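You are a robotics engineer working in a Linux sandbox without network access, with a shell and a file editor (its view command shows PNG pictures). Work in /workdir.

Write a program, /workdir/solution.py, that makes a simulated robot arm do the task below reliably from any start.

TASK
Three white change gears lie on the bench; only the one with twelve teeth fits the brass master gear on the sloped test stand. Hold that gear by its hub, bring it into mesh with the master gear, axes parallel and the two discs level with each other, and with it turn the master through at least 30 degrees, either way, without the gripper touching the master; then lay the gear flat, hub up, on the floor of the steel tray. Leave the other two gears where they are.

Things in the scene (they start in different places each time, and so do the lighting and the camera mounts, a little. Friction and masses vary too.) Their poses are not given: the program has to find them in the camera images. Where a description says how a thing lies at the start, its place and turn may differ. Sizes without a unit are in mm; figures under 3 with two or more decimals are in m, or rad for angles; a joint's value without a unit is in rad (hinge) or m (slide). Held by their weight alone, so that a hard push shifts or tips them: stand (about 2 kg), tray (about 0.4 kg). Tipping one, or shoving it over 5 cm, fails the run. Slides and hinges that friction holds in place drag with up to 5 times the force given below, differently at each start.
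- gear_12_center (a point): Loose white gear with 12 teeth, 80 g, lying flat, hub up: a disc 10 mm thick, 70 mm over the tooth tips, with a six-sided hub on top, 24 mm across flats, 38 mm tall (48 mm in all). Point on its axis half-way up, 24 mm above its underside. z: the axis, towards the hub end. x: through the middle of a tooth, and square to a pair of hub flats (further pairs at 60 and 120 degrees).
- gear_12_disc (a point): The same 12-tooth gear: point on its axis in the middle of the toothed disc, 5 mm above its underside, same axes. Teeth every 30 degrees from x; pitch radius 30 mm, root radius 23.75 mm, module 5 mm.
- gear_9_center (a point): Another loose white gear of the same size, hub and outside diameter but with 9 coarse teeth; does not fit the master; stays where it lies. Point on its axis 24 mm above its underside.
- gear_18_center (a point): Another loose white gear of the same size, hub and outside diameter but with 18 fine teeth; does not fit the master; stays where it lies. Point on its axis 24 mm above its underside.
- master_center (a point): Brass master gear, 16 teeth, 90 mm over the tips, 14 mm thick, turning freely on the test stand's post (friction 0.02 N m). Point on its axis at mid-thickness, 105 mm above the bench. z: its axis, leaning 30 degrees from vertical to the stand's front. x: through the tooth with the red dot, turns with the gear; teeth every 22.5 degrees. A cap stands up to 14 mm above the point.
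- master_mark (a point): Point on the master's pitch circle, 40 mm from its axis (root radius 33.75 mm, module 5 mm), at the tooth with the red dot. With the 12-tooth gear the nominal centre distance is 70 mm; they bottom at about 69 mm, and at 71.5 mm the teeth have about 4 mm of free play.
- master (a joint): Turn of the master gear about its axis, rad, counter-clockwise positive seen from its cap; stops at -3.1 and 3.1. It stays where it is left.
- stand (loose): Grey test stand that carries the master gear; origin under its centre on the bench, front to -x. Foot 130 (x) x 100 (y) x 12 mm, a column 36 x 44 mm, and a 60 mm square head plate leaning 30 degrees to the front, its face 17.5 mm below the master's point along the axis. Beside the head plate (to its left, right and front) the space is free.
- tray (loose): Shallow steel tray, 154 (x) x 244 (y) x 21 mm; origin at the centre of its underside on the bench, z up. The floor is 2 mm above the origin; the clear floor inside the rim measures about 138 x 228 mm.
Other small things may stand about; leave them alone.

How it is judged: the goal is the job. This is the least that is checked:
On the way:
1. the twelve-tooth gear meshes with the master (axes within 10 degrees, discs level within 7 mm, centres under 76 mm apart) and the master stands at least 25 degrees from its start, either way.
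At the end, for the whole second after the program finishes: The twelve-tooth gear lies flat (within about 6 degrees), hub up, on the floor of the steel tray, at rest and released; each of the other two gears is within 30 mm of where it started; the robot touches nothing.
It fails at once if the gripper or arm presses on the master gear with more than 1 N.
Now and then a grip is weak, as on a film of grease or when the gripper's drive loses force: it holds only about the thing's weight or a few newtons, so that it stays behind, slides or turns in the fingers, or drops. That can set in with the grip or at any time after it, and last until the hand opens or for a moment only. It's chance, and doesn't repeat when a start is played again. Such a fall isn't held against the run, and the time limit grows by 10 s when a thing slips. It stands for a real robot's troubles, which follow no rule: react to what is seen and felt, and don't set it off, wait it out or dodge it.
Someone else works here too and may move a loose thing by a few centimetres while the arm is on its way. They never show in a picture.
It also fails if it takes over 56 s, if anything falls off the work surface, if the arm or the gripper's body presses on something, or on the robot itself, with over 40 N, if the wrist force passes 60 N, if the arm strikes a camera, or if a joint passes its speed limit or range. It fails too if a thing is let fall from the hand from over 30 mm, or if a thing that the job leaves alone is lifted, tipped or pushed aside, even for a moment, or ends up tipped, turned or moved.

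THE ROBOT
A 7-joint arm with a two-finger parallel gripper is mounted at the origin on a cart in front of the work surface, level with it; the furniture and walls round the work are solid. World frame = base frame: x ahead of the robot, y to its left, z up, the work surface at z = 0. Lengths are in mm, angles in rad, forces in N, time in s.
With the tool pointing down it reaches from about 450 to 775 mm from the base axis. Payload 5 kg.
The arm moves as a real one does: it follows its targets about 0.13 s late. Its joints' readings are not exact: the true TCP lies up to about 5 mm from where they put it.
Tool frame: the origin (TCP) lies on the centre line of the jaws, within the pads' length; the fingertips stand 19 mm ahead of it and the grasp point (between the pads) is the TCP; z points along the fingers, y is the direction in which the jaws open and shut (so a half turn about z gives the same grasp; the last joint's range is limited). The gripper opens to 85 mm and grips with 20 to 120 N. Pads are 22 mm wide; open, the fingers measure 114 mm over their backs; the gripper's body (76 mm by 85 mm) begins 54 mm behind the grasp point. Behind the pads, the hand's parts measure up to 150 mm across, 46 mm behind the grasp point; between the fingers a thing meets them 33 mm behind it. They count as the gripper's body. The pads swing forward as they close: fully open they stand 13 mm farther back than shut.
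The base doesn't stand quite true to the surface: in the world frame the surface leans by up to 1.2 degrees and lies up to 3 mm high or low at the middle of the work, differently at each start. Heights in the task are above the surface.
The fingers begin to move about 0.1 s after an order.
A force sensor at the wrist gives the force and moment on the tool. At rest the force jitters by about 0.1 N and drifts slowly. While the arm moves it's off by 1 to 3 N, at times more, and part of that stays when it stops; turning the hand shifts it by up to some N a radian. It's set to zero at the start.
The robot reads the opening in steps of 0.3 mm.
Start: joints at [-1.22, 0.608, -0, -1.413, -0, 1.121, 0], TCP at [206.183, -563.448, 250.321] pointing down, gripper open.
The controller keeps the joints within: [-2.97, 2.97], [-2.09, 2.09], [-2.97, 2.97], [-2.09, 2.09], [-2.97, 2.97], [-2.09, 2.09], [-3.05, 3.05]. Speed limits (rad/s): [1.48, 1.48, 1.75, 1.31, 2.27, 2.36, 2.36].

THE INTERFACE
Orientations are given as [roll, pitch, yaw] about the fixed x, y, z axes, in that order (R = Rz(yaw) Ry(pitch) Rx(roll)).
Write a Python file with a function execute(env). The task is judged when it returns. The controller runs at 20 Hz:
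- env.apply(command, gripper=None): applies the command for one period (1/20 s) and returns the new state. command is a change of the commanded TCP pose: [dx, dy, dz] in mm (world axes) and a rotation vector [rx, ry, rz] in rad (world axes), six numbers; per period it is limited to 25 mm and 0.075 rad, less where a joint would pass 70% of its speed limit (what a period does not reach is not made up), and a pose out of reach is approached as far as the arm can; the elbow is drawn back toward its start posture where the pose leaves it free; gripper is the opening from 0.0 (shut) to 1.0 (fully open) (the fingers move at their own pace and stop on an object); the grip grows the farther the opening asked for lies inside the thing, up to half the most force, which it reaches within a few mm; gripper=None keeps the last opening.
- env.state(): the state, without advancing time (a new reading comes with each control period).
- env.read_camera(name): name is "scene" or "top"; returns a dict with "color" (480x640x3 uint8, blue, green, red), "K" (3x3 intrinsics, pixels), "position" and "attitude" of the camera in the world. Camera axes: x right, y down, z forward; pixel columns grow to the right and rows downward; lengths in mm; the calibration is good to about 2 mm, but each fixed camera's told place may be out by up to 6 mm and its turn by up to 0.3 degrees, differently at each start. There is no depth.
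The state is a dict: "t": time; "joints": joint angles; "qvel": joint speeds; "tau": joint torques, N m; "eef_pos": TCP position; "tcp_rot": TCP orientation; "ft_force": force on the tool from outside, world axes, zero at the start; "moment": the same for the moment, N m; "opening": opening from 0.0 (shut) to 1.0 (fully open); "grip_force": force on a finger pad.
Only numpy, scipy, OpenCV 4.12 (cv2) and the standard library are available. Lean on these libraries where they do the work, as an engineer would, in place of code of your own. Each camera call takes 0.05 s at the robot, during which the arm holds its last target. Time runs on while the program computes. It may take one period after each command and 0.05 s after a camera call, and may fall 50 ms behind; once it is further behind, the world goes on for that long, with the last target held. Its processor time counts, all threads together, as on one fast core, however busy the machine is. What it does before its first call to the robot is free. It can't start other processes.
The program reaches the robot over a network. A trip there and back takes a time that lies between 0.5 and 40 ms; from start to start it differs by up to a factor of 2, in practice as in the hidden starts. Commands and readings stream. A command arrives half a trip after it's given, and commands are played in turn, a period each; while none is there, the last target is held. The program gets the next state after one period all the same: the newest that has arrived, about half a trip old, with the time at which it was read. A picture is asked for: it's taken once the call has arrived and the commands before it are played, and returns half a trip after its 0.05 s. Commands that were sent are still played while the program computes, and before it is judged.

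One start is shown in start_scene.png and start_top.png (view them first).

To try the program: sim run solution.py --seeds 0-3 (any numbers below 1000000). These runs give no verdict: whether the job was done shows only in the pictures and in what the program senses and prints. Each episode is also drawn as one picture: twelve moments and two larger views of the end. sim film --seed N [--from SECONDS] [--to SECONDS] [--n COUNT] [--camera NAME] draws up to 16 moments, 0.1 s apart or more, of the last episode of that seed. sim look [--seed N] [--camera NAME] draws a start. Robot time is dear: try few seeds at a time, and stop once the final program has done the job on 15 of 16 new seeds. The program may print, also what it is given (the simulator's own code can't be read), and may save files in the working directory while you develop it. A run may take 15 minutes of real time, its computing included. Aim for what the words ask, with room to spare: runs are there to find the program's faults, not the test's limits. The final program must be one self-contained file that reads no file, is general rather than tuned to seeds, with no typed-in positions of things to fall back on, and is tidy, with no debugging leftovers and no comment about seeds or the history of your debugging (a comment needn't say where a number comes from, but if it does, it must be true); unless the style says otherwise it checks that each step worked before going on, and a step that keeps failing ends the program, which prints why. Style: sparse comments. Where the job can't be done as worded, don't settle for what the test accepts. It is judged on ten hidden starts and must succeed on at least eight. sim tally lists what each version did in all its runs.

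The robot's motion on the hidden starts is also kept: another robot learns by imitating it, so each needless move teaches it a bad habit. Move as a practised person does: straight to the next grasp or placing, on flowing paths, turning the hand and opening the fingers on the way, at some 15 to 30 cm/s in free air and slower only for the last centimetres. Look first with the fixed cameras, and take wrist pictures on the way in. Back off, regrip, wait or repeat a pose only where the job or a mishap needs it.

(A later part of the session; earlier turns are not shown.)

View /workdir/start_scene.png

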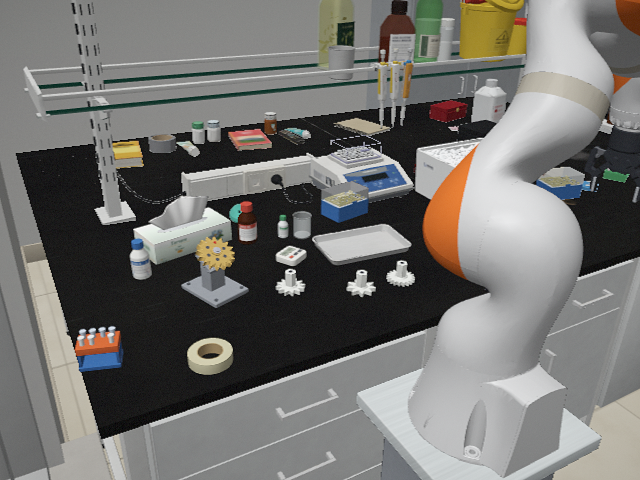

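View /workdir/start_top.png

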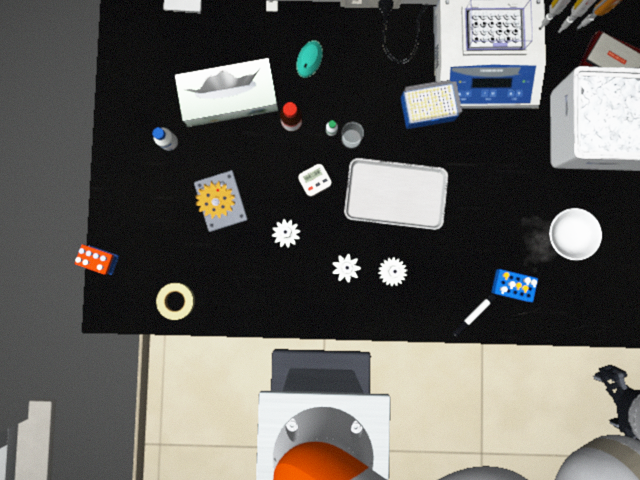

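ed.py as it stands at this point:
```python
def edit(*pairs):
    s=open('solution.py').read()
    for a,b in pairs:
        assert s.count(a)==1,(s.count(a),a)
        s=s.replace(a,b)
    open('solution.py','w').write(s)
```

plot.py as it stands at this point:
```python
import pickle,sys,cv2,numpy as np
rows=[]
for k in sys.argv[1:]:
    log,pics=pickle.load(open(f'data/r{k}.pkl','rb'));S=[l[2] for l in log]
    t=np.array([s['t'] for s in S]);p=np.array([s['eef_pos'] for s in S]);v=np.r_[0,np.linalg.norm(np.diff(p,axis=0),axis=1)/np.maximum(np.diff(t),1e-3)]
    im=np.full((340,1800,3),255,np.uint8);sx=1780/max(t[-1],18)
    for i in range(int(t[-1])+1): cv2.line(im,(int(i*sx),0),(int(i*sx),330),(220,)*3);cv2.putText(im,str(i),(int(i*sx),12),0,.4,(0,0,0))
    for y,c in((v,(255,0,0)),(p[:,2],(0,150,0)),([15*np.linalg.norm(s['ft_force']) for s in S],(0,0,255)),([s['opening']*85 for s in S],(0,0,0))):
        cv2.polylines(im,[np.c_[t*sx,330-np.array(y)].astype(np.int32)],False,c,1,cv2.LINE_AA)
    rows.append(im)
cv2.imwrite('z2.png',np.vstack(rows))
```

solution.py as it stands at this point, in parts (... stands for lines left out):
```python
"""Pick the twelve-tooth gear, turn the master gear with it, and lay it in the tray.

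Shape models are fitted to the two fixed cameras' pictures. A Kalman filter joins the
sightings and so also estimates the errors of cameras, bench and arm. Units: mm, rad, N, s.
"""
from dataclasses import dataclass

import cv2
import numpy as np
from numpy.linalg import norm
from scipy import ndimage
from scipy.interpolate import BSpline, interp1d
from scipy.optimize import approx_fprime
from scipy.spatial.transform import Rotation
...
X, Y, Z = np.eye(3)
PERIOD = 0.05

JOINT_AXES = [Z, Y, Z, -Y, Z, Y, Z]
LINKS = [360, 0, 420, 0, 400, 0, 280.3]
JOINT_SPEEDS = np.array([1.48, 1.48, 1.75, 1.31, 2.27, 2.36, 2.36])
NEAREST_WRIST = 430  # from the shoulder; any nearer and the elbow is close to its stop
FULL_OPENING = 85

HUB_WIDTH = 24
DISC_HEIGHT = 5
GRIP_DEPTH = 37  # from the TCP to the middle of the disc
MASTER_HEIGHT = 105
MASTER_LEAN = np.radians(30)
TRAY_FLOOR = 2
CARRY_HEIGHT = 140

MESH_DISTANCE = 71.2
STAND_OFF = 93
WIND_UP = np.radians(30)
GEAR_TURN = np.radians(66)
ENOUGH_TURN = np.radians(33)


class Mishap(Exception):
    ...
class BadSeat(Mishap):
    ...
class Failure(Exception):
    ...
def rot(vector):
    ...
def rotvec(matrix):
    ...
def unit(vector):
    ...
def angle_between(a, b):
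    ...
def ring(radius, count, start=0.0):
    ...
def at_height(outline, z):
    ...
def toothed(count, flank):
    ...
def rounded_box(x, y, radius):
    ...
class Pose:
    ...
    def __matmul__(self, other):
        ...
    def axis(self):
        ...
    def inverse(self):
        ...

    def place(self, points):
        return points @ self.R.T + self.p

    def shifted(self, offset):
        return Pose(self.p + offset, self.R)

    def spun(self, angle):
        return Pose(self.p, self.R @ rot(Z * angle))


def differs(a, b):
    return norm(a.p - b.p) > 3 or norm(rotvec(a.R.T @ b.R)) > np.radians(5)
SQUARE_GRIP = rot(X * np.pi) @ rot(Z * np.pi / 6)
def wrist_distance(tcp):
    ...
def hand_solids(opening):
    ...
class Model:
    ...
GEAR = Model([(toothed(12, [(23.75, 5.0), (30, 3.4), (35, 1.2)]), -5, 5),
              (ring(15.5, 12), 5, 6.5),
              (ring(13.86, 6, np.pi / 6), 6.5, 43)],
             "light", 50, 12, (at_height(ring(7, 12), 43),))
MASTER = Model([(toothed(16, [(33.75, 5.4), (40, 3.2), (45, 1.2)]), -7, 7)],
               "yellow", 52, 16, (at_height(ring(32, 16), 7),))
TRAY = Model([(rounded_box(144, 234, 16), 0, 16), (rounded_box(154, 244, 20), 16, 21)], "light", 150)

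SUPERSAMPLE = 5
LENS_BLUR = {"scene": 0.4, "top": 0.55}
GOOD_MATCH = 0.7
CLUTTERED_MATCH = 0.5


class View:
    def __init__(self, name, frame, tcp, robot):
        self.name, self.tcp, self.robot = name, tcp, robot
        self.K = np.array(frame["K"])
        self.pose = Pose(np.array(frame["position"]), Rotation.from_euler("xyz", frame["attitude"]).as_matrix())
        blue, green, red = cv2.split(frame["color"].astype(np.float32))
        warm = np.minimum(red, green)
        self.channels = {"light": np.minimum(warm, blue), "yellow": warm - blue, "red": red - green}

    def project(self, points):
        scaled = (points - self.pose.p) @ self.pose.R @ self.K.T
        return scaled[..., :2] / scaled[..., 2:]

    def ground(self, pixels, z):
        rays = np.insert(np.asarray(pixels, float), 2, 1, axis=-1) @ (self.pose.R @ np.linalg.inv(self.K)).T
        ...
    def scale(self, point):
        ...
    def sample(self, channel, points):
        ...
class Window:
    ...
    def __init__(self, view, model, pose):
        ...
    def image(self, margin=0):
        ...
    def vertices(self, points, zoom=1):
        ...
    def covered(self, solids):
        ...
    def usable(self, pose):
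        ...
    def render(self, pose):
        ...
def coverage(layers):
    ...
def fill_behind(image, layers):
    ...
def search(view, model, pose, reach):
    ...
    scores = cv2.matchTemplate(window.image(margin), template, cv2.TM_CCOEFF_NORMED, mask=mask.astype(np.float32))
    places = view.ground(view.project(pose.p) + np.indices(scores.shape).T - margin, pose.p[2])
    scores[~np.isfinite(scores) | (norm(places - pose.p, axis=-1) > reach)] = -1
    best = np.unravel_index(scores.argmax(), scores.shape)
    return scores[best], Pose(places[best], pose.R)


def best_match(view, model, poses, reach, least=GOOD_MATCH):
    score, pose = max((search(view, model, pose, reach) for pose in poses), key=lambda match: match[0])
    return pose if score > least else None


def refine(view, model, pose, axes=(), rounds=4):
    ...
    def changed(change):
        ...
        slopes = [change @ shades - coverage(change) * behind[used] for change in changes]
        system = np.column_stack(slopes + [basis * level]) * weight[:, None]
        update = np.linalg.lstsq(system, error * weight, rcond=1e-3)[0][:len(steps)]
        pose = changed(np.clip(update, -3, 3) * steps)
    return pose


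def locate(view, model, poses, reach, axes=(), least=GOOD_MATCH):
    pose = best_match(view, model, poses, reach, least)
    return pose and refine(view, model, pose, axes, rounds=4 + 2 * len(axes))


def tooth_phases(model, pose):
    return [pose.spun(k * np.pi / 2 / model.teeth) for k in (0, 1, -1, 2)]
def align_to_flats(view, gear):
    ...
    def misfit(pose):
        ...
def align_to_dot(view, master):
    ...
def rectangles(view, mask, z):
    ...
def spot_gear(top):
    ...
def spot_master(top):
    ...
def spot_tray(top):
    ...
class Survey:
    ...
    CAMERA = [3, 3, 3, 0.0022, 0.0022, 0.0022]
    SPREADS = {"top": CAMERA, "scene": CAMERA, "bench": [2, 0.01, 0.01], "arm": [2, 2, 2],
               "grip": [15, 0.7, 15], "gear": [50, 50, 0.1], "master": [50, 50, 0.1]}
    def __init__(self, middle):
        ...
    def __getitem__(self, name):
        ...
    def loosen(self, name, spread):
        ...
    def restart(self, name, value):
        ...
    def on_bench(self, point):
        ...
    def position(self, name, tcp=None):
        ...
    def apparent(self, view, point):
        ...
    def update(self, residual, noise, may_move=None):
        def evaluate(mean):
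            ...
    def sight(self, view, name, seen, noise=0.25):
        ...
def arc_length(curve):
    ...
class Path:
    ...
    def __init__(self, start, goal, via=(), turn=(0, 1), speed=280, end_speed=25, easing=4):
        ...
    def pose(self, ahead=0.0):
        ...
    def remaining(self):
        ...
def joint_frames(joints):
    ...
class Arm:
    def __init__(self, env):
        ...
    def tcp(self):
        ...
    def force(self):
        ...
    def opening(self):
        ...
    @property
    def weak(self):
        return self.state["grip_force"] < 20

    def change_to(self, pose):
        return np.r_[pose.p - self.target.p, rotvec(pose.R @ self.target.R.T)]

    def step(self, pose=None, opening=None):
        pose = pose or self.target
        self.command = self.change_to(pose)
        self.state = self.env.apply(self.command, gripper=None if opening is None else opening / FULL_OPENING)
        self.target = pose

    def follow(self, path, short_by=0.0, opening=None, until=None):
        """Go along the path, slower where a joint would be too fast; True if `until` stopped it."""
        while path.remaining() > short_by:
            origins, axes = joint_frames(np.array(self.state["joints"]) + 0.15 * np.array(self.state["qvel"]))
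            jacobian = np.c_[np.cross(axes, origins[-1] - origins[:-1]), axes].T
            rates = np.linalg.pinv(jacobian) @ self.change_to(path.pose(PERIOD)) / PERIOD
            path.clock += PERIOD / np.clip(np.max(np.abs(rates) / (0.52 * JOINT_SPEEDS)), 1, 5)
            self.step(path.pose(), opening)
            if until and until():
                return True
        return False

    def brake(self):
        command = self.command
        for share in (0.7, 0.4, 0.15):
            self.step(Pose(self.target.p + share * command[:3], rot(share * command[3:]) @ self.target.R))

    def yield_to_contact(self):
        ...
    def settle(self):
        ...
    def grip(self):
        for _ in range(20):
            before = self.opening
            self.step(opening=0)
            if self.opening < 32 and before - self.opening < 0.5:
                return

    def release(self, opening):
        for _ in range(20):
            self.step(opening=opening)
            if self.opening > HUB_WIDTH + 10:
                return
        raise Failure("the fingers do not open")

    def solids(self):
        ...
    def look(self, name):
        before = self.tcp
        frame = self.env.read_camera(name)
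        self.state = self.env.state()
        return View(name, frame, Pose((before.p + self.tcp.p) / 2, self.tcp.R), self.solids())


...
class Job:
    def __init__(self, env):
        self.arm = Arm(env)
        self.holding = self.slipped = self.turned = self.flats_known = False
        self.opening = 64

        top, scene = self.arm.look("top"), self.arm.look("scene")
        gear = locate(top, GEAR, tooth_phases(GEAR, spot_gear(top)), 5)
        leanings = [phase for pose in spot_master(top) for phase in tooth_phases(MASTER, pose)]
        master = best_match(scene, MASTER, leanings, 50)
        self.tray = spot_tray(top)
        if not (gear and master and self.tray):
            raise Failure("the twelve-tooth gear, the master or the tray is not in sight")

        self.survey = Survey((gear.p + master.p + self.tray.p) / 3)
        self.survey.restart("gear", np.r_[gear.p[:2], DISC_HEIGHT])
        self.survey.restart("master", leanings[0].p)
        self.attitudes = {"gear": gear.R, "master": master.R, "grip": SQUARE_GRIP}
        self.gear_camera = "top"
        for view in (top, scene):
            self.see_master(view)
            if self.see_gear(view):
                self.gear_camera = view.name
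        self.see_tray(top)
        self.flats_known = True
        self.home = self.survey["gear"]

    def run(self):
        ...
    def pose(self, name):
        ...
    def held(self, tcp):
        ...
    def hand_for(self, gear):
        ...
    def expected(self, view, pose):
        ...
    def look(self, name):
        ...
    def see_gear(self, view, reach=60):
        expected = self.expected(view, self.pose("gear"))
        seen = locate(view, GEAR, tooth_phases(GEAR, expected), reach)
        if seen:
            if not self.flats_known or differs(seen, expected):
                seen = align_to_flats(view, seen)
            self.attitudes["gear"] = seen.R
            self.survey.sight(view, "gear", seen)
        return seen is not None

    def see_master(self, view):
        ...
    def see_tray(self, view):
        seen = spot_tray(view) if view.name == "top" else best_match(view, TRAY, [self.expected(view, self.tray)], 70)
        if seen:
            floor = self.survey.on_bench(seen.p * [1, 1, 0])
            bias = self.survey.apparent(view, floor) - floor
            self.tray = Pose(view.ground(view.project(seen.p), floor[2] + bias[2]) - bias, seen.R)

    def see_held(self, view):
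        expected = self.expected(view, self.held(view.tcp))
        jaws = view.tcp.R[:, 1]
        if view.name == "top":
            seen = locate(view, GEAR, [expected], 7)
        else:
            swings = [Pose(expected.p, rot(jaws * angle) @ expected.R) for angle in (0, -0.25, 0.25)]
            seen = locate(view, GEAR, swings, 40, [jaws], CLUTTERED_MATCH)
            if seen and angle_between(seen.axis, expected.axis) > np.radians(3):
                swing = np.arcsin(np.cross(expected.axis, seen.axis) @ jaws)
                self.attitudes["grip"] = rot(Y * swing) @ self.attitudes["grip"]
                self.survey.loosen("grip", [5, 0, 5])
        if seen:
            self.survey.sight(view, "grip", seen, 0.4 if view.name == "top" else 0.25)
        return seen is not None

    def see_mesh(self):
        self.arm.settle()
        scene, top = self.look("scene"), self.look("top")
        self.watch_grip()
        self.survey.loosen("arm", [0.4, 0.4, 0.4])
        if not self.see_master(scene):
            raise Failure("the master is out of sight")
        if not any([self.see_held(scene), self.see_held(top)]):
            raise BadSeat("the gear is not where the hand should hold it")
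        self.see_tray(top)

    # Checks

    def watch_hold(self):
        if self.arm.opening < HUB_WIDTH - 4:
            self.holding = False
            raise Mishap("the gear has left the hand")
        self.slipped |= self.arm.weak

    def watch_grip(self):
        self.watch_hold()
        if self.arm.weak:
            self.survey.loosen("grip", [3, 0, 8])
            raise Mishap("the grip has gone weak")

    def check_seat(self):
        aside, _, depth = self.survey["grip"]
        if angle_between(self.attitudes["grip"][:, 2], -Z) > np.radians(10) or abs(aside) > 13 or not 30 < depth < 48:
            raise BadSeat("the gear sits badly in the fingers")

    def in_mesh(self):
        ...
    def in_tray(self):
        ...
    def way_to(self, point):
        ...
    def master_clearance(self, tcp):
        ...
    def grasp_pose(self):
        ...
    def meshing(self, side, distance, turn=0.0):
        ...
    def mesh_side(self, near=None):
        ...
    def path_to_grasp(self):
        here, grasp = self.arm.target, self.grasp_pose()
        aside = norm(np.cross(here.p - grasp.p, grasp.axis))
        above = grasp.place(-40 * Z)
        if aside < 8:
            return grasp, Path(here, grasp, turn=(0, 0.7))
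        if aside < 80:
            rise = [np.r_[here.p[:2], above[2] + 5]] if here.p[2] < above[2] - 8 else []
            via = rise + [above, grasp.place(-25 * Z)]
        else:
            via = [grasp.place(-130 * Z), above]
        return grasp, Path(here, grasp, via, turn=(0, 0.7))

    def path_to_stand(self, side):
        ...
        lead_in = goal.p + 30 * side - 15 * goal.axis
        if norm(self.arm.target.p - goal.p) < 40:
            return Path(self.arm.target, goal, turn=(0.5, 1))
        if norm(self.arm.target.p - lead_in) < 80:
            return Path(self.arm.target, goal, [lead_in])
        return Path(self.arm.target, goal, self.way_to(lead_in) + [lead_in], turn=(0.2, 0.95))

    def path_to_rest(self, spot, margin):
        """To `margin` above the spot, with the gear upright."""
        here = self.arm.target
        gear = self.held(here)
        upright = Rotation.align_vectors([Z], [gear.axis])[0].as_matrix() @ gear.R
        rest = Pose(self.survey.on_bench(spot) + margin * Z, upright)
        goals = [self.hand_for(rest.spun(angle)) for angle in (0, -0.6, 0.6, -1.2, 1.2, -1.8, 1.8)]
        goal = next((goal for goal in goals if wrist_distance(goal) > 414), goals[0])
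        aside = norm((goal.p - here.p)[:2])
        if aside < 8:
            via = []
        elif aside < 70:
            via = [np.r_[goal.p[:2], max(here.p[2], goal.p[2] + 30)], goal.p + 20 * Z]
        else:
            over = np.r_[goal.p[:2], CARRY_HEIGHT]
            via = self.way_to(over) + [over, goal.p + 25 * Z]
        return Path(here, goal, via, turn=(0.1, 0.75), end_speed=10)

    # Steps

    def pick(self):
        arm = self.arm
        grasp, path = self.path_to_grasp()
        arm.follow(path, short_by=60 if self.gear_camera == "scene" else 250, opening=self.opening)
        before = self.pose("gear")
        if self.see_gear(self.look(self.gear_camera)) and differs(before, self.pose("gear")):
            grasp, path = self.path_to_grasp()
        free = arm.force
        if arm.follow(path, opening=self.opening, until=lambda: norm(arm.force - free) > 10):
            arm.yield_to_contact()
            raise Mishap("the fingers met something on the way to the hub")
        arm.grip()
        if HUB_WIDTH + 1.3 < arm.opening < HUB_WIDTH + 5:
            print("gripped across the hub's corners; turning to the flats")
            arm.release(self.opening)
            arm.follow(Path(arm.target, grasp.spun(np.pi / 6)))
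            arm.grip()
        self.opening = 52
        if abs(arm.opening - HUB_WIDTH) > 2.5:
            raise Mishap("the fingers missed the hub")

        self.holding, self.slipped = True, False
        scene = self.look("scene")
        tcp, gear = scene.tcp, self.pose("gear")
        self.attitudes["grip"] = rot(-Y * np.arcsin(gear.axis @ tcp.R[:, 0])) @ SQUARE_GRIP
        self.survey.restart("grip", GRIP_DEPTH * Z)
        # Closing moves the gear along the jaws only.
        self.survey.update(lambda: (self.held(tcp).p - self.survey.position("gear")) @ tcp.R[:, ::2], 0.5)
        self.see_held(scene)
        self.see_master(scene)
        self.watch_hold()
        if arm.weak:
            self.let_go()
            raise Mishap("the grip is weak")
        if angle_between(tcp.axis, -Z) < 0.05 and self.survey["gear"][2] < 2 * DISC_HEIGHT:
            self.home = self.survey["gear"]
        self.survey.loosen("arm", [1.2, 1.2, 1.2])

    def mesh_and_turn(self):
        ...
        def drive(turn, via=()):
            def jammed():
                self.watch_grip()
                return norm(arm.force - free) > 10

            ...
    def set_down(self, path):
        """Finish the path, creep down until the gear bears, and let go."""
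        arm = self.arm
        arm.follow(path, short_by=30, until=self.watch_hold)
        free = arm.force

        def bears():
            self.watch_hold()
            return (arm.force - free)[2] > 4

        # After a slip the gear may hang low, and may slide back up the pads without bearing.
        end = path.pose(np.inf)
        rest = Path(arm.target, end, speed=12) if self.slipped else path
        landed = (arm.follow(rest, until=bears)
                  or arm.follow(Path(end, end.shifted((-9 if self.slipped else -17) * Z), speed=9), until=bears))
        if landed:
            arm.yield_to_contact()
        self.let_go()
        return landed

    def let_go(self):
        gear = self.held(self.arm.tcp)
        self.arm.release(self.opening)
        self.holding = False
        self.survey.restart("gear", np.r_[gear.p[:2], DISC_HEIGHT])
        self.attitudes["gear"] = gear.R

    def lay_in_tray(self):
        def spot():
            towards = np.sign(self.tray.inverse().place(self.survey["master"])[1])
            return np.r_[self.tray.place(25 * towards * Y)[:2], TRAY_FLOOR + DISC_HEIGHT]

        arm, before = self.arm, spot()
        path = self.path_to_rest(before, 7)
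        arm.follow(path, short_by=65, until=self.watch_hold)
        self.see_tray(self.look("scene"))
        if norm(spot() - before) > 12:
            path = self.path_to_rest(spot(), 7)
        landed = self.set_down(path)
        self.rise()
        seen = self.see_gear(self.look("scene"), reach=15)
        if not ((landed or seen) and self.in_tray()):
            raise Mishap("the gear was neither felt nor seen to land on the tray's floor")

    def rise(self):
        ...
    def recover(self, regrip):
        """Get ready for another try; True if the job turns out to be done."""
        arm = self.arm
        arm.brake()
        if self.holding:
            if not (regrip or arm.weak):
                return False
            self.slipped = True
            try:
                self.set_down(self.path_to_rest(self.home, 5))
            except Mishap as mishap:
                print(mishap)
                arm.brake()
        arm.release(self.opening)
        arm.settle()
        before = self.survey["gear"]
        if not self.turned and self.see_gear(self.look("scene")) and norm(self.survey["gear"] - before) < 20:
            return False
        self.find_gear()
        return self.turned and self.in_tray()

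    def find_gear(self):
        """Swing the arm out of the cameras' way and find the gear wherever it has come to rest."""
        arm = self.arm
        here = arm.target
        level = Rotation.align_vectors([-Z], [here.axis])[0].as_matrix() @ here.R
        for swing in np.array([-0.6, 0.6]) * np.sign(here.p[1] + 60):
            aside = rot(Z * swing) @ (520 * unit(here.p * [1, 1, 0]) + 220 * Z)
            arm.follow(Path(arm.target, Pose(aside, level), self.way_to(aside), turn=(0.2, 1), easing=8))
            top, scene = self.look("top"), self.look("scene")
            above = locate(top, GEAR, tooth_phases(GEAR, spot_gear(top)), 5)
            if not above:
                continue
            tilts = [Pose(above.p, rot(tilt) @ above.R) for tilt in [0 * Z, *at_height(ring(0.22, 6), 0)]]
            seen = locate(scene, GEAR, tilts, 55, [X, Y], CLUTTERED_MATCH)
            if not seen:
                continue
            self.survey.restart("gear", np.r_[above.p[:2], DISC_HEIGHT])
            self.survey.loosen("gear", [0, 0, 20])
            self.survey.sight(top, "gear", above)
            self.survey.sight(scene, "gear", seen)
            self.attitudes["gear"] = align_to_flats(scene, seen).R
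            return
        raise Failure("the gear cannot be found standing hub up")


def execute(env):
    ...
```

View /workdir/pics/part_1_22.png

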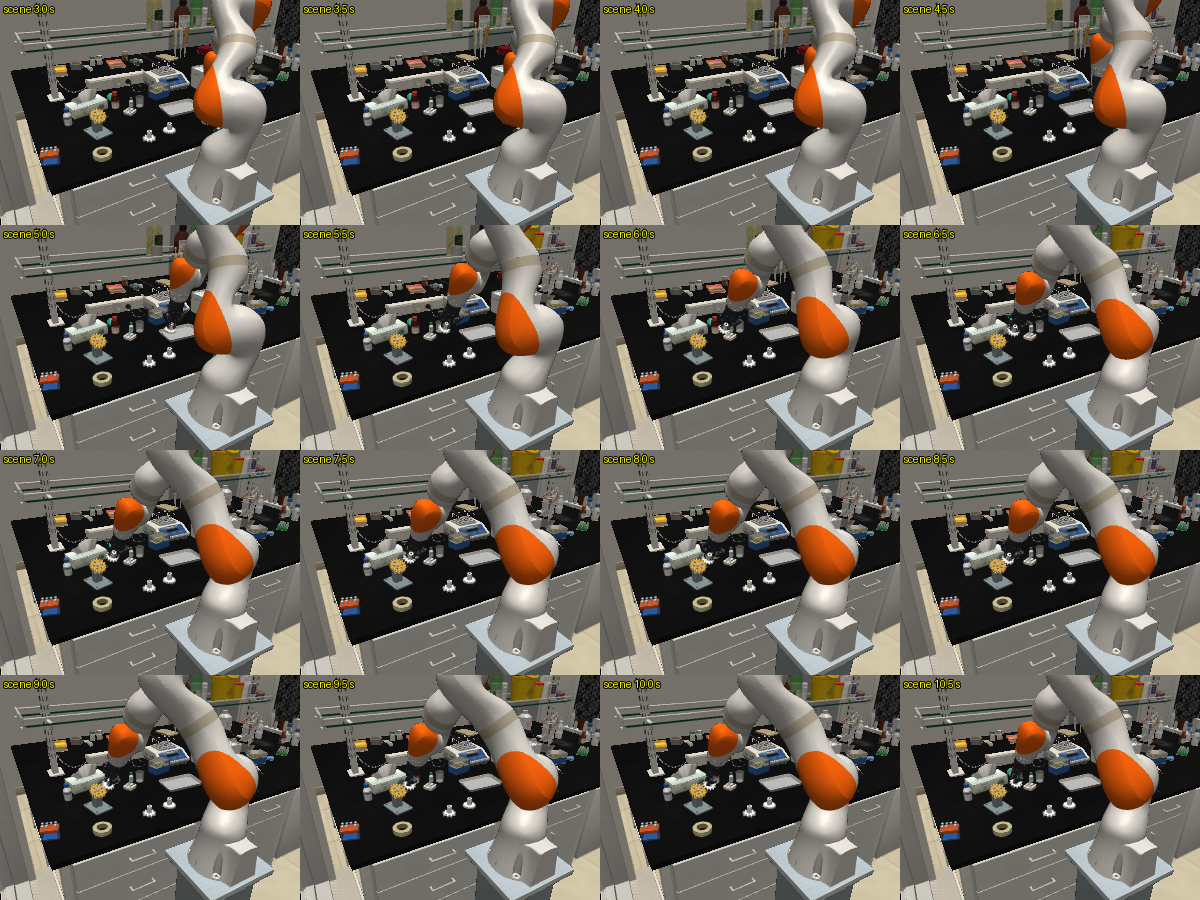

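```bash
cd /workdir; python3 - <<'E'
from ed import edit
edit(('''    def watch_hold(self):
        if self.arm.opening < HUB_WIDTH - 4:
            self.holding = False
            raise Mishap("the gear has left the hand")
        self.slipped |= self.arm.weak

    def watch_grip(self):
        self.watch_hold()
        if self.arm.weak:
''','''    def watch_grip(self):
        if self.arm.opening < HUB_WIDTH - 3:
            self.holding = False
            raise Mishap("the gear has left the hand")
        if self.arm.weak and not self.slipped:
            self.slipped = True
'''),
('''        command = self.command
        for share in (0.7, 0.4, 0.15):
            self.step(Pose(self.target.p + share * command[:3], rot(share * command[3:]) @ self.target.R))
''','''        """Run out smoothly, but go no lower."""
        command, lowest = self.command, self.tcp.p[2]
        for share in (0.7, 0.4, 0.15):
            point = np.maximum(self.target.p + share * command[:3], [-np.inf, -np.inf, lowest])
            self.step(Pose(point, rot(share * command[3:]) @ self.target.R))
'''),
('''        pose = pose or self.target
        self.command = self.change_to(pose)
        self.state = self.env.apply(self.command, gripper=None if opening is None else opening / FULL_OPENING)
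        self.target = pose
''','''        change = self.change_to(pose or self.target)
        self.command = change / self.overspeed(change)
        self.state = self.env.apply(self.command, gripper=None if opening is None else opening / FULL_OPENING)
        self.target = self.target.changed(self.command)
'''),
('''    def step(self, pose=None''','''    def overspeed(self, change):
        """How much too large a change is for one period; the controller would drop the excess unreported."""
        origins, axes = joint_frames(np.array(self.state["joints"]) + 0.15 * np.array(self.state["qvel"]))
        jacobian = np.c_[np.cross(axes, origins[-1] - origins[:-1]), axes].T
        rates = np.linalg.pinv(jacobian) @ change / PERIOD
        return np.clip(np.max(np.abs(rates) / (0.52 * JOINT_SPEEDS)), 1, 5)

    def step(self, pose=None'''),
('''            origins, axes = joint_frames(np.array(self.state["joints"]) + 0.15 * np.array(self.state["qvel"]))
            jacobian = np.c_[np.cross(axes, origins[-1] - origins[:-1]), axes].T
            rates = np.linalg.pinv(jacobian) @ self.change_to(path.pose(PERIOD)) / PERIOD
            path.clock += PERIOD / np.clip(np.max(np.abs(rates) / (0.52 * JOINT_SPEEDS)), 1, 5)
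''','''            path.clock += PERIOD / self.overspeed(self.change_to(path.pose(PERIOD)))
'''),
('''            point = np.maximum(self.target.p + share * command[:3], [-np.inf, -np.inf, lowest])
            self.step(Pose(point, rot(share * command[3:]) @ self.target.R))
''','''            pose = self.target.changed(share * command)
            self.step(pose.shifted(max(lowest - pose.p[2], 0) * Z))
'''),
('''    def spun(self''','''    def changed(self, change):
        return Pose(self.p + change[:3], rot(change[3:]) @ self.R)

    def spun(self'''),
('''def best_match(''','''def visible_share(view, model, pose):
    window = Window(view, model, pose)
    cover = coverage(window.render(pose))
    return cover[window.usable(pose)].sum() / cover.sum()


def best_match('''),
('''        seen = locate(view, GEAR, tooth_phases(GEAR, expected), reach)
''','''        if visible_share(view, GEAR, expected) < 0.5:
            return False
        seen = locate(view, GEAR, tooth_phases(GEAR, expected), reach)
'''),
('''        if view.name == "top":
            seen = locate(view, GEAR, [expected], 7)
''','''        if view.name == "top" or visible_share(view, GEAR, expected) < 0.3:
            seen = locate(view, GEAR, [expected], 7)
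'''),
('''        self.gear_camera = "top"
        for view in (top, scene):
            self.see_master(view)
            if self.see_gear(view):
                self.gear_camera = view.name
''','''        self.see_master(top)
        self.see_master(scene)
        self.see_gear(top)
        self.in_scene = self.see_gear(scene)
'''),
('''    def pick(self):
        arm = self.arm
        grasp, path = self.path_to_grasp()
        arm.follow(path, short_by=60 if self.gear_camera == "scene" else 250, opening=self.opening)
        before = self.pose("gear")
        if self.see_gear(self.look(self.gear_camera)) and differs(before, self.pose("gear")):
            grasp, path = self.path_to_grasp()
''','''    def reach_hub(self):
        arm, before = self.arm, self.pose("gear")
        path = self.path_to_grasp()
        # The last look comes as late as the camera that sees the gear allows.
        last_look = 60 if self.in_scene else 160
        if path.remaining() > last_look:
            arm.follow(path, short_by=last_look, opening=self.opening)
            seen = self.in_scene and self.see_gear(self.look("scene")) or self.see_gear(self.look("top"))
            if self.in_scene and not seen:
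                self.in_scene = False
                raise Mishap("the gear has gone out of sight")
            if differs(before, self.pose("gear")):
                path = self.path_to_grasp()
'''),
('''        arm.grip()
        if HUB_WIDTH + 1.3''','''
    def pick(self):
        arm = self.arm
        self.reach_hub()
        arm.grip()
        if HUB_WIDTH + 1.3'''),
('Path(arm.target, grasp.spun(np.pi / 6))','Path(arm.target, arm.target.spun(np.pi / 6))'),
('return grasp, Path(here, grasp, turn','return Path(here, grasp, turn'),
('return grasp, Path(here, grasp, via','return Path(here, grasp, via'),
('''        self.opening = 52
        if abs(arm.opening - HUB_WIDTH) > 2.5:
            raise Mishap("the fingers missed the hub")

        self.holding, self.slipped = True, False
        scene = self.look("scene")
''','''        self.opening = NARROW_OPENING
        scene = self.look("scene")
        if arm.weak and arm.opening > HUB_WIDTH - 3:
            print("the grip is weak; gripping again")
            arm.release(self.opening)
            arm.grip()
        if arm.weak or abs(arm.opening - HUB_WIDTH) > 2.5:
            raise Mishap("the fingers have no hold on the hub")

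        self.holding, self.slipped = True, False
'''),
('self.opening = 64','self.opening = WIDE_OPENING'),
('FULL_OPENING = 85\n','FULL_OPENING = 85\nWIDE_OPENING = 64  # until the cameras have been checked against the hand\nNARROW_OPENING = 52\n'),
('''        self.watch_hold()
        if arm.weak:
            self.let_go()
            raise Mishap("the grip is weak")
''',''),
('''        for _ in range(20):
            before = self.opening
            self.step(opening=0)
            if self.opening < 32 and before - self.opening < 0.5:
''','''        for period in range(20):
            before = self.opening
            self.step(opening=0)
            if period > 3 and self.opening < 32 and before - self.opening < 0.5:
'''),
('short_by=30, until=self.watch_hold','short_by=30, until=self.watch_grip'),
('''            self.watch_hold()
            return (arm''','''            self.watch_grip()
            return (arm'''),
('short_by=65, until=self.watch_hold','short_by=65, until=self.watch_grip'),
('turn=(0.1, 0.75), end_speed=10)','turn=(0.1, 0.75), end_speed=10, easing=3)'),
('path_to_rest(before, 7)','path_to_rest(before)'),('path_to_rest(spot(), 7)','path_to_rest(spot())'),('path_to_rest(self.home, 5)','path_to_rest(self.home)'),
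('''spot, margin):
        """To `margin` above''','''spot):
        """To just above'''),('+ margin * Z, upright','+ CREEP * Z, upright'),
('(-9 if self.slipped else -17) * Z','-(1.5 if self.slipped else 2.2) * CREEP * Z'),
('CARRY_HEIGHT = 140\n','CARRY_HEIGHT = 140\nCREEP = 8  # height above a surface from which the hand feels its way down\n'),
('''        self.let_go()
        return landed

    def let_go(self):
        gear = self.held(self.arm.tcp)
        self.arm.release(self.opening)
''','''        gear = self.held(arm.tcp)
        arm.release(self.opening)
'''),
('''        self.attitudes["gear"] = gear.R

''','''        self.attitudes["gear"] = gear.R
        return landed

'''),
('if not (regrip or arm.weak):','if self.turned or not (regrip or arm.weak):'),
('''            if not seen:
                continue
            self.survey.restart("gear", np.r_[above.p[:2], DISC_HEIGHT])
            self.survey.loosen("gear", [0, 0, 20])
            self.survey.sight(top, "gear", above)
            self.survey.sight(scene, "gear", seen)
            self.attitudes["gear"] = align_to_flats(scene, seen).R
            return
''','''            if seen:
                self.survey.sight(scene, "gear", seen)
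            self.attitudes["gear"] = (align_to_flats(scene, seen) if seen else align_to_flats(top, above)).R
            self.in_scene = False
            return
'''),
('''            tilts = [Pose(above.p, rot(tilt) @ above.R) for tilt in [0 * Z, *at_height(ring(0.22, 6), 0)]]
            seen = locate(scene, GEAR, tilts, 55, [X, Y], CLUTTERED_MATCH)
''','''            self.survey.restart("gear", np.r_[above.p[:2], DISC_HEIGHT])
            self.survey.loosen("gear", [0, 0, 8])
            self.survey.sight(top, "gear", above)
            flat = self.expected(scene, Pose(self.survey.position("gear"), above.R))
            tilts = [flat] + [Pose(flat.p, rot(tilt) @ flat.R) for tilt in at_height(ring(0.22, 6), 0)]
            seen = visible_share(scene, GEAR, flat) > 0.5 and locate(scene, GEAR, tilts, 35, [X, Y])
'''),
('''        if not self.turned and self.see_gear(self.look("scene")) and norm(self.survey["gear"] - before) < 20:
            return False
        self.find_gear()
''','''        if not self.see_gear(self.look("scene"), reach=20):
            self.find_gear()
'''),
('''        arm.settle()
        before = self.survey["gear"]
''','''        arm.settle()
'''),
)
s=open('/workdir/dbg.py').read()+'''_st=Job.see_tray
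def _t(self,view):
    _st(self,view)
    if view.name=='scene':
        e=self.expected(view,self.held(view.tcp)); sc,p=search(view,GEAR,e,45); print('<held %.2f %.2f'%(visible_share(view,GEAR,e),sc),(p.p-e.p)@view.pose.R[:,:2],'>')
Job.see_tray=_t
'''
open('/workdir/dbg.py','w').write(s)
E
echo "import collections;PLAN=collections.defaultdict(lambda:('x',0),{403633:('mesh_and_turn',3.9),391604:('lay_in_tray',2.25),434583:('lay_in_tray',1.75)})" > plan.py; cat solution.py dbg.py rec.py plan.py inj.py > dev.py; time sim run dev.py --seeds 7,15,13,21,22 | grep -v drawn
```

```text
seed 7: ran (40.19 s, 1.13 s of it while the program computed)
  peaks (forces smoothed over 0.04 s; joint_speed as a share of its limit): {'wrist_N': 22.81, 'joint_speed': 0.52}
  printed:
    [tg 0.91 0][sm 0.89 5][tm 0.94 0][sm 0.87 4][tg 0.96 0][sg 0.94 10][sg 0.98 0][sg 0.98 0][sm 0.97 0][sm 0.97 0][sm 0.97 0][sg 0.92 5][tg 0.98 0]
     t 6.9 dist 94.7 level 3.0 tilt 0.0 grip [ 4.16  0.07 35.8 ] arm [-0.85 -2.24 -0.68] q [-0.03  0.55  0.36 -1.96  0.22  0.19 -0.16]
    8.7 s: the grip has gone weak
    the gear has left the hand
    [sg 0.03 15][tg 0.92 2][sg 0.39 35]
     found [605.19 212.91   5.01] [0. 0. 1.] master [480.   253.63 105.01]
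    [sg 0.53 35][sm 0.93 0]14.8 s: the gear sits badly in the fingers
    
     landed True [-2.99 -1.61 23.31]
    [sg 0.34 15][tg 0.93 0][sg 0.37 32]
     found [616.94 220.47   5.01] [0. 0. 1.] master [479.85 253.62 105.01]
    [sg 0.53 32][sm 0.96 0]21.6 s: the gear sits badly in the fingers
    
     landed True [-3.74 -2.05 25.5 ]
    [sg 0.27 20][tg 0.96 0][sg 0.55 5]
     found [637.85 236.28   5.  ] [0. 0. 1.] master [479.65 253.62 105.01]
    [sg 0.57 3][sm 0.97 0][sm 0.97 0][sm 0.97 0][sg 0.92 2][tg 0.98 0]
     t 31.1 dist 92.2 level 0.7 tilt 0.0 grip [ 0.07 -0.09 33.27] arm [-1.9  -2.2  -2.18] q [-0.01  0.55  0.32 -1.96  0.32  0.19 -0.2 ]
    [sm 0.95 0][sg 0.91 0][tg 0.00 0]
     t 33.9 dist 71.3 level 0.1 tilt 0.0 grip [ 0.36 -0.15 33.27] arm [-2.02 -2.3  -2.23] q [ 0.15  0.53  0.17 -2.    0.72  0.19  0.62]
    master turned through 46 degrees
    [st 0.90 3]<held 0.56 0.87 [-2.  -2.7] >
    
     landed True [-0.   -0.04 -7.01]
    [sg 0.86 0]done: the gear lies in the tray
    rec 403633
seed 15: ran (16.58 s, 0.65 s of it while the program computed)
  peaks (forces smoothed over 0.04 s; joint_speed as a share of its limit): {'wrist_N': 14.36, 'joint_speed': 0.52}
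  printed:
    [tg 0.92 0][sm 0.91 13][tm 0.96 0][sm 0.94 11][tg 0.96 5][sg 0.95 10][sg 0.98 0][sg 0.97 5][sm 0.97 0][sm 0.97 0][sm 0.97 0][sg 0.92 5][tg 0.97 2]
     t 6.8 dist 96.2 level 1.4 tilt 0.0 grip [ 3.73  0.02 38.38] arm [-0.83 -1.96  0.53] q [ 0.6   0.66 -0.21 -1.81  0.02  0.17  1.3 ]
    [sm 0.87 0][sg 0.88 5][tg 0.00 0]
     t 9.6 dist 71.4 level 0.0 tilt 0.0 grip [ 2.83 -0.07 38.11] arm [-0.67 -2.4   0.6 ] q [ 0.76  0.7  -0.37 -1.77  0.35  0.21  2.21]
    master turned through 49 degrees
    [st 0.91 0]<held 0.58 0.92 [-7.21 -2.68] >
    12.1 s: the grip has gone weak
    [st 0.88 0]<held 0.57 0.22 [-6.98 20.13] >
    12.6 s: the gear has left the hand
    [sg 0.06 17][tg 0.88 2][sg 0.78 0]
     found [ 514.8  -191.78    6.05] [ 0.02 -0.03  1.  ] master [597.41 339.29 105.  ]
    done: the gear lies in the tray
    rec 391604
seed 13: ran (16.22 s, 0.68 s of it while the program computed)
  peaks (forces smoothed over 0.04 s; joint_speed as a share of its limit): {'wrist_N': 11.82, 'joint_speed': 0.52}; upsets: ['gear_12 was moved 32 mm at 2.1 s']
  printed:
    [tg 0.94 0][sm 0.93 11][tm 0.95 0][sm 0.93 9][tg 0.97 5][sg 0.93 0][sg 0.89 33][sg 0.94 0][sm 0.97 0][sm 0.97 0][sm 0.97 0][sg 0.91 0][tg 0.98 3]
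     t 7.0 dist 94.2 level -1.6 tilt 0.0 grip [-0.07  0.08 37.62] arm [ 0.3  -0.72 -0.37] q [ 0.36  0.67 -0.03 -1.77 -0.01  0.18  1.01]
    [sm 0.93 0][sg 0.84 11][tg 0.82 0]
     t 9.8 dist 72.0 level -0.2 tilt 0.0 grip [-3.57 -0.16 37.49] arm [ 1.08 -1.83  0.2 ] q [ 0.54  0.68 -0.2  -1.77  0.38  0.19  1.87]
    master turned through 52 degrees
    11.7 s: the grip has gone weak
    [st 0.84 0]<held 0.59 0.29 [  3.21 -18.25] >
    12.2 s: the gear has left the hand
    [sg -0.15 20][tg 0.80 3][sg 0.43 12]
     found [ 622.24 -223.96    4.99] [0. 0. 1.] master [604.34 311.26 105.  ]
    done: the gear lies in the tray
    rec 434583
seed 21: ran (15.52 s, 0.42 s of it while the program computed)
  peaks (forces smoothed over 0.04 s; joint_speed as a share of its limit): {'wrist_N': 24.84, 'joint_speed': 0.53}
  printed:
    [tg 0.91 0][sm 0.96 12][tm 0.96 0][sm 0.94 10][tg 0.95 6][tg 0.97 0][sg 0.00 0][sm 0.97 0][sm 0.97 0][sm 0.97 0][sg 0.64 16][tg 0.96 0]
     t 6.4 dist 95.8 level 6.2 tilt 0.0 grip [ 2.22  0.11 35.81] arm [-0.3  -0.99  0.88] q [ 0.48  0.5  -0.21 -2.02 -0.18  0.12  0.89]
    [sm 0.92 0][sg 0.83 6][tg 0.95 0]
     t 9.2 dist 71.8 level -0.0 tilt 0.0 grip [-0.95 -0.09 35.29] arm [ 0.46 -1.4   1.34] q [ 0.66  0.55 -0.37 -2.02  0.3   0.11  1.64]
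    master turned through 52 degrees
    [st 0.90 6]<held 0.54 0.92 [-2.36 -2.81] >
    
     landed True [ 0.08  0.05 -9.44]
    [sg 0.90 3]done: the gear lies in the tray
    rec 442928
seed 22: ran (16.36 s, 0.38 s of it while the program computed)
  peaks (forces smoothed over 0.04 s; joint_speed as a share of its limit): {'wrist_N': 15.59, 'joint_speed': 0.53}
  printed:
    [tg 0.89 2][sm 0.89 25][tm 0.92 0][sm 0.88 25][tg 0.98 4][tg 0.98 0][sg 0.00 0][sm 0.96 0][sm 0.96 0][sm 0.96 0][sg 0.86 11][tg 0.97 3]
     t 6.9 dist 102.4 level 2.3 tilt 0.0 grip [ 4.57  0.16 37.71] arm [-0.58 -2.97  0.26] q [ 0.45  0.64 -0.15 -1.82  0.18  0.16  0.76]
    [sm 0.93 0][sg 0.93 6][tg 0.00 0]
     t 9.8 dist 71.6 level 0.2 tilt 0.0 grip [ 7.94 -0.01 38.33] arm [-1.25 -2.57  0.12] q [ 0.63  0.67 -0.3  -1.8   0.45  0.19  1.74]
    master turned through 41 degrees
    [st 0.90 6]<held 0.58 0.90 [-2.26 -3.1 ] >
    
     landed True [ 0.03  0.04 -8.72]
    [sg 0.88 0]done: the gear lies in the tray
    rec 431153
5 run

real	0m50.132s
user	0m0.026s
sys	0m0.000s
```

```bash
cd /workdir; python3 - <<'E'
from ed import edit
s=open('solution.py').read()
a=s.index('    def see_held(');b=s.index('    def see_mesh(')
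edit((s[a:b],'''    def see_held(self, view, reach):
        seen = locate(view, GEAR, [self.expected(view, self.held(view.tcp))], reach)
        if seen:
            self.survey.sight(view, "grip", seen, noise=0.35)
        return seen is not None

    def match_carried(self, scene):
        """The gear's expected and roughly seen poses, allowing for its sliding and swinging between the pads."""
        expected = self.expected(scene, self.held(scene.tcp))
        swings = [Pose(expected.p, rot(scene.tcp.R[:, 1] * angle) @ expected.R) for angle in (0, -0.25, 0.25)]
        if visible_share(scene, GEAR, expected) < 0.3:
            return expected, None
        return expected, best_match(scene.without(self.backdrop), GEAR, swings, 45, least=0.55)

    def see_carried(self, scene):
        expected, seen = self.match_carried(scene)
        if seen:
            jaws = scene.tcp.R[:, 1]
            seen = refine(scene, GEAR, seen, [jaws], rounds=7)
            swing = np.arcsin(np.cross(expected.axis, seen.axis) @ jaws)
            if abs(swing) > np.radians(3):
                self.attitudes["grip"] = rot(Y * swing) @ self.attitudes["grip"]
                self.survey.loosen("grip", [5, 0, 5])
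            self.survey.sight(scene, "grip", seen)
        return seen is not None

'''),
('any([self.see_held(scene), self.see_held(top)])','any([self.see_carried(scene), self.see_held(top, reach=7)])'),
('        self.see_held(scene)\n','        self.see_held(scene, reach=18)\n'),
('CLUTTERED_MATCH = 0.5\n',''),
('''reach, axes=(), least=GOOD_MATCH):
    pose = best_match(view, model, poses, reach, least)''','''reach, axes=()):
    pose = best_match(view, model, poses, reach)'''),
('''    def project(self''','''    def without(self, earlier):
        """This view, dark wherever it is the same as the earlier one."""
        light, view = self.channels["light"], copy(self)
        view.channels = {"light": np.where(np.abs(light - earlier.channels["light"]) < 9, np.minimum(light, 40), light)}
        return view

    def project(self'''),
('from dataclasses','from copy import copy\nfrom dataclasses'),
('''        self.flats_known = True
''','''        self.flats_known = True
        self.backdrop = scene
'''),
('''        return View(name, frame, Pose((before.p + self.tcp.p) / 2, self.tcp.R), self.solids())''','''        # The picture is taken early in the call.
        return View(name, frame, before.shifted(0.25 * (self.tcp.p - before.p)), self.solids())'''),
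('''        self.see_tray(self.look("scene"))
''','''        scene = self.look("scene")
        self.see_tray(scene)
        expected, carried = self.match_carried(scene)
        if carried and (carried.p - expected.p) @ scene.pose.R[:, 1] > 4:
            self.slipped = True
'''),
('self.in_scene = self.see_gear(scene)','self.in_scene = self.see_gear(scene) and visible_share(scene, GEAR, self.pose("gear")) > 0.85'),
)
s=open('/workdir/dbg.py').read(); s=s[:s.index('_st=Job')]+'''_mc=Job.match_carried
def _m(self,v):
    e,p=_mc(self,v); print('<%.2f'%visible_share(v,GEAR,e),p and (p.p-e.p)@v.pose.R[:,:2],end='>'); return e,p
Job.match_carried=_m
'''
open('/workdir/dbg.py','w').write(s)
E
cat > fake.py <<'E'

_mt=Job.mesh_and_turn;_lt=Job.lay_in_tray
def _a(self):
    self.survey.mean[self.survey.slots['master']]+=[18,28,0]; self.attitudes['master']=rot(Z*.12)@self.attitudes['master']; _mt(self)
def _b(self):
    t=self.tray.p; self.tray=self.tray.shifted(np.array([30,-15,0])); _lt(self); print('tray err',self.tray.p-t)
Job.mesh_and_turn=_a;Job.lay_in_tray=_b
E
cat solution.py dbg.py rec.py fake.py > dev.py; sim run dev.py --seeds 12,21,11 | grep -v drawn;  python3 plot.py 378809 442928 382724; cat solution.py dbg.py rec.py plan.py inj.py > dev.py; sim run dev.py --seeds 7 | grep -v drawn
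```

View /workdir/z2.png

```text
seed 12: ran (15.84 s, 0.62 s of it while the program computed)
  peaks (forces smoothed over 0.04 s; joint_speed as a share of its limit): {'wrist_N': 15.35, 'joint_speed': 0.53}
  printed:
    [tg 0.92 0][sm 0.95 8][tm 0.95 0][sm 0.94 8][tg 0.94 4][sg 0.93 5][sg 0.95 0][sg 0.96 2][sm 0.97 0][sm 0.92 34][sm 0.96 0][sg 0.74 0]<0.59 [-0.  0.]>[tg 0.98 3]
     t 6.6 dist 95.0 level -0.7 tilt 0.0 grip [-0.52  0.15 37.69] arm [ 0.46 -2.05  0.24] q [ 0.15  0.52  0.09 -2.   -0.08  0.1   0.56]
    [sm 0.93 0][sg 0.81 2]<0.58 [ 2.34 -0.  ]>[tg 0.00 0]
     t 9.4 dist 71.4 level 0.4 tilt 0.0 grip [ 2.6   0.09 37.63] arm [-0.24 -1.94 -0.64] q [ 0.31  0.51 -0.05 -2.04  0.4   0.08  1.31]
    master turned through 41 degrees
    [st 0.84 27][sg 0.95 0]<0.59 [-0.  0.]>
     landed True [-0.05 -0.05 -3.74]
    [sg 0.78 13]tray err [9.75 3.44 0.01]
    done: the gear lies in the tray
    rec 378809
seed 21: ran (16.07 s, 0.48 s of it while the program computed)
  peaks (forces smoothed over 0.04 s; joint_speed as a share of its limit): {'wrist_N': 25.44, 'joint_speed': 0.53}
  printed:
    [tg 0.91 0][sm 0.96 12][tm 0.96 0][sm 0.94 10][tg 0.95 6][tg 0.97 0][sg 0.00 0][sm 0.97 0][sm 0.93 33][sm 0.96 0][sg 0.81 11]<0.59 [ 1.64 -5.04]>[tg 0.96 0]
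     t 6.6 dist 95.8 level 5.9 tilt 0.0 grip [ 2.14  0.11 35.78] arm [-0.3  -1.01  0.83] q [ 0.45  0.5  -0.19 -2.01 -0.11  0.12  0.8 ]
    [sm 0.92 0][sg 0.89 6]<0.47 [-2.77 -2.44]>[tg 0.93 0]
     t 9.4 dist 72.0 level 0.0 tilt 0.0 grip [-0.96 -0.19 35.31] arm [ 0.45 -1.48  1.32] q [ 0.63  0.54 -0.34 -2.02  0.35  0.1   1.58]
    master turned through 52 degrees
    [st 0.90 39][sg 0.95 0]<0.54 [-0.  0.]>
     landed True [ 0.09  0.07 -9.44]
    [sg 0.90 3]tray err [-4.52  3.63  0.08]
    done: the gear lies in the tray
    rec 442928
seed 11: ran (17.02 s, 0.57 s of it while the program computed)
  peaks (forces smoothed over 0.04 s; joint_speed as a share of its limit): {'wrist_N': 15.94, 'joint_speed': 0.52}
  printed:
    [tg 0.91 0][sm 0.92 9][tm 0.92 0][sm 0.89 9][tg 0.96 2][sg 0.95 0][sg 0.97 0][sg 0.92 8][sm 0.95 0][sm 0.91 33][sm 0.95 0][sg 0.94 0]<0.66 [0. 0.]>[tg 0.96 2]
     t 7.3 dist 93.9 level -0.8 tilt 0.0 grip [ 0.33  0.34 37.72] arm [-0.78 -2.56 -0.31] q [ 0.31  0.65  0.1  -1.86 -0.12  0.11  1.2 ]
    [sm 0.95 0][sg 0.90 11]<0.56 [3.86 4.59]>[tg 0.00 0]
     t 10.1 dist 71.5 level 0.3 tilt 0.0 grip [ 4.79  0.21 37.98] arm [-1.65 -1.81 -0.77] q [ 0.47  0.65 -0.05 -1.86  0.37  0.12  1.95]
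    master turned through 39 degrees
    [st 0.86 27][sg 0.92 3]<0.51 [-2.83  0.01]>
     landed True [-0.03 -0.03 -4.67]
    [sg 0.47 7]tray err [8.87 1.35 0.01]
    done: the gear lies in the tray
    rec 382724
3 run
seed 7: ran (15.69 s, 0.41 s of it while the program computed)
  peaks (forces smoothed over 0.04 s; joint_speed as a share of its limit): {'wrist_N': 11.31, 'joint_speed': 0.48}
  printed:
    [tg 0.91 0][sm 0.89 5][tm 0.94 0][sm 0.87 4][tg 0.96 0][sg 0.94 10][sg 0.97 0][sg 0.98 0][sm 0.97 0][sm 0.97 0][sm 0.97 0][sg 0.96 5]<0.58 [ 1.63 -2.23]>[tg 0.98 0]
     t 6.8 dist 94.9 level 2.9 tilt 0.0 grip [ 3.95  0.07 35.9 ] arm [-0.81 -2.18 -0.57] q [-0.03  0.55  0.36 -1.96  0.23  0.19 -0.17]
    8.8 s: the grip has gone weak
    the gear has left the hand
    [sg 0.06 20][tg -0.03 5][tg -0.04 5]stopped: the gear cannot be found standing hub up
    rec 403633
1 run
```

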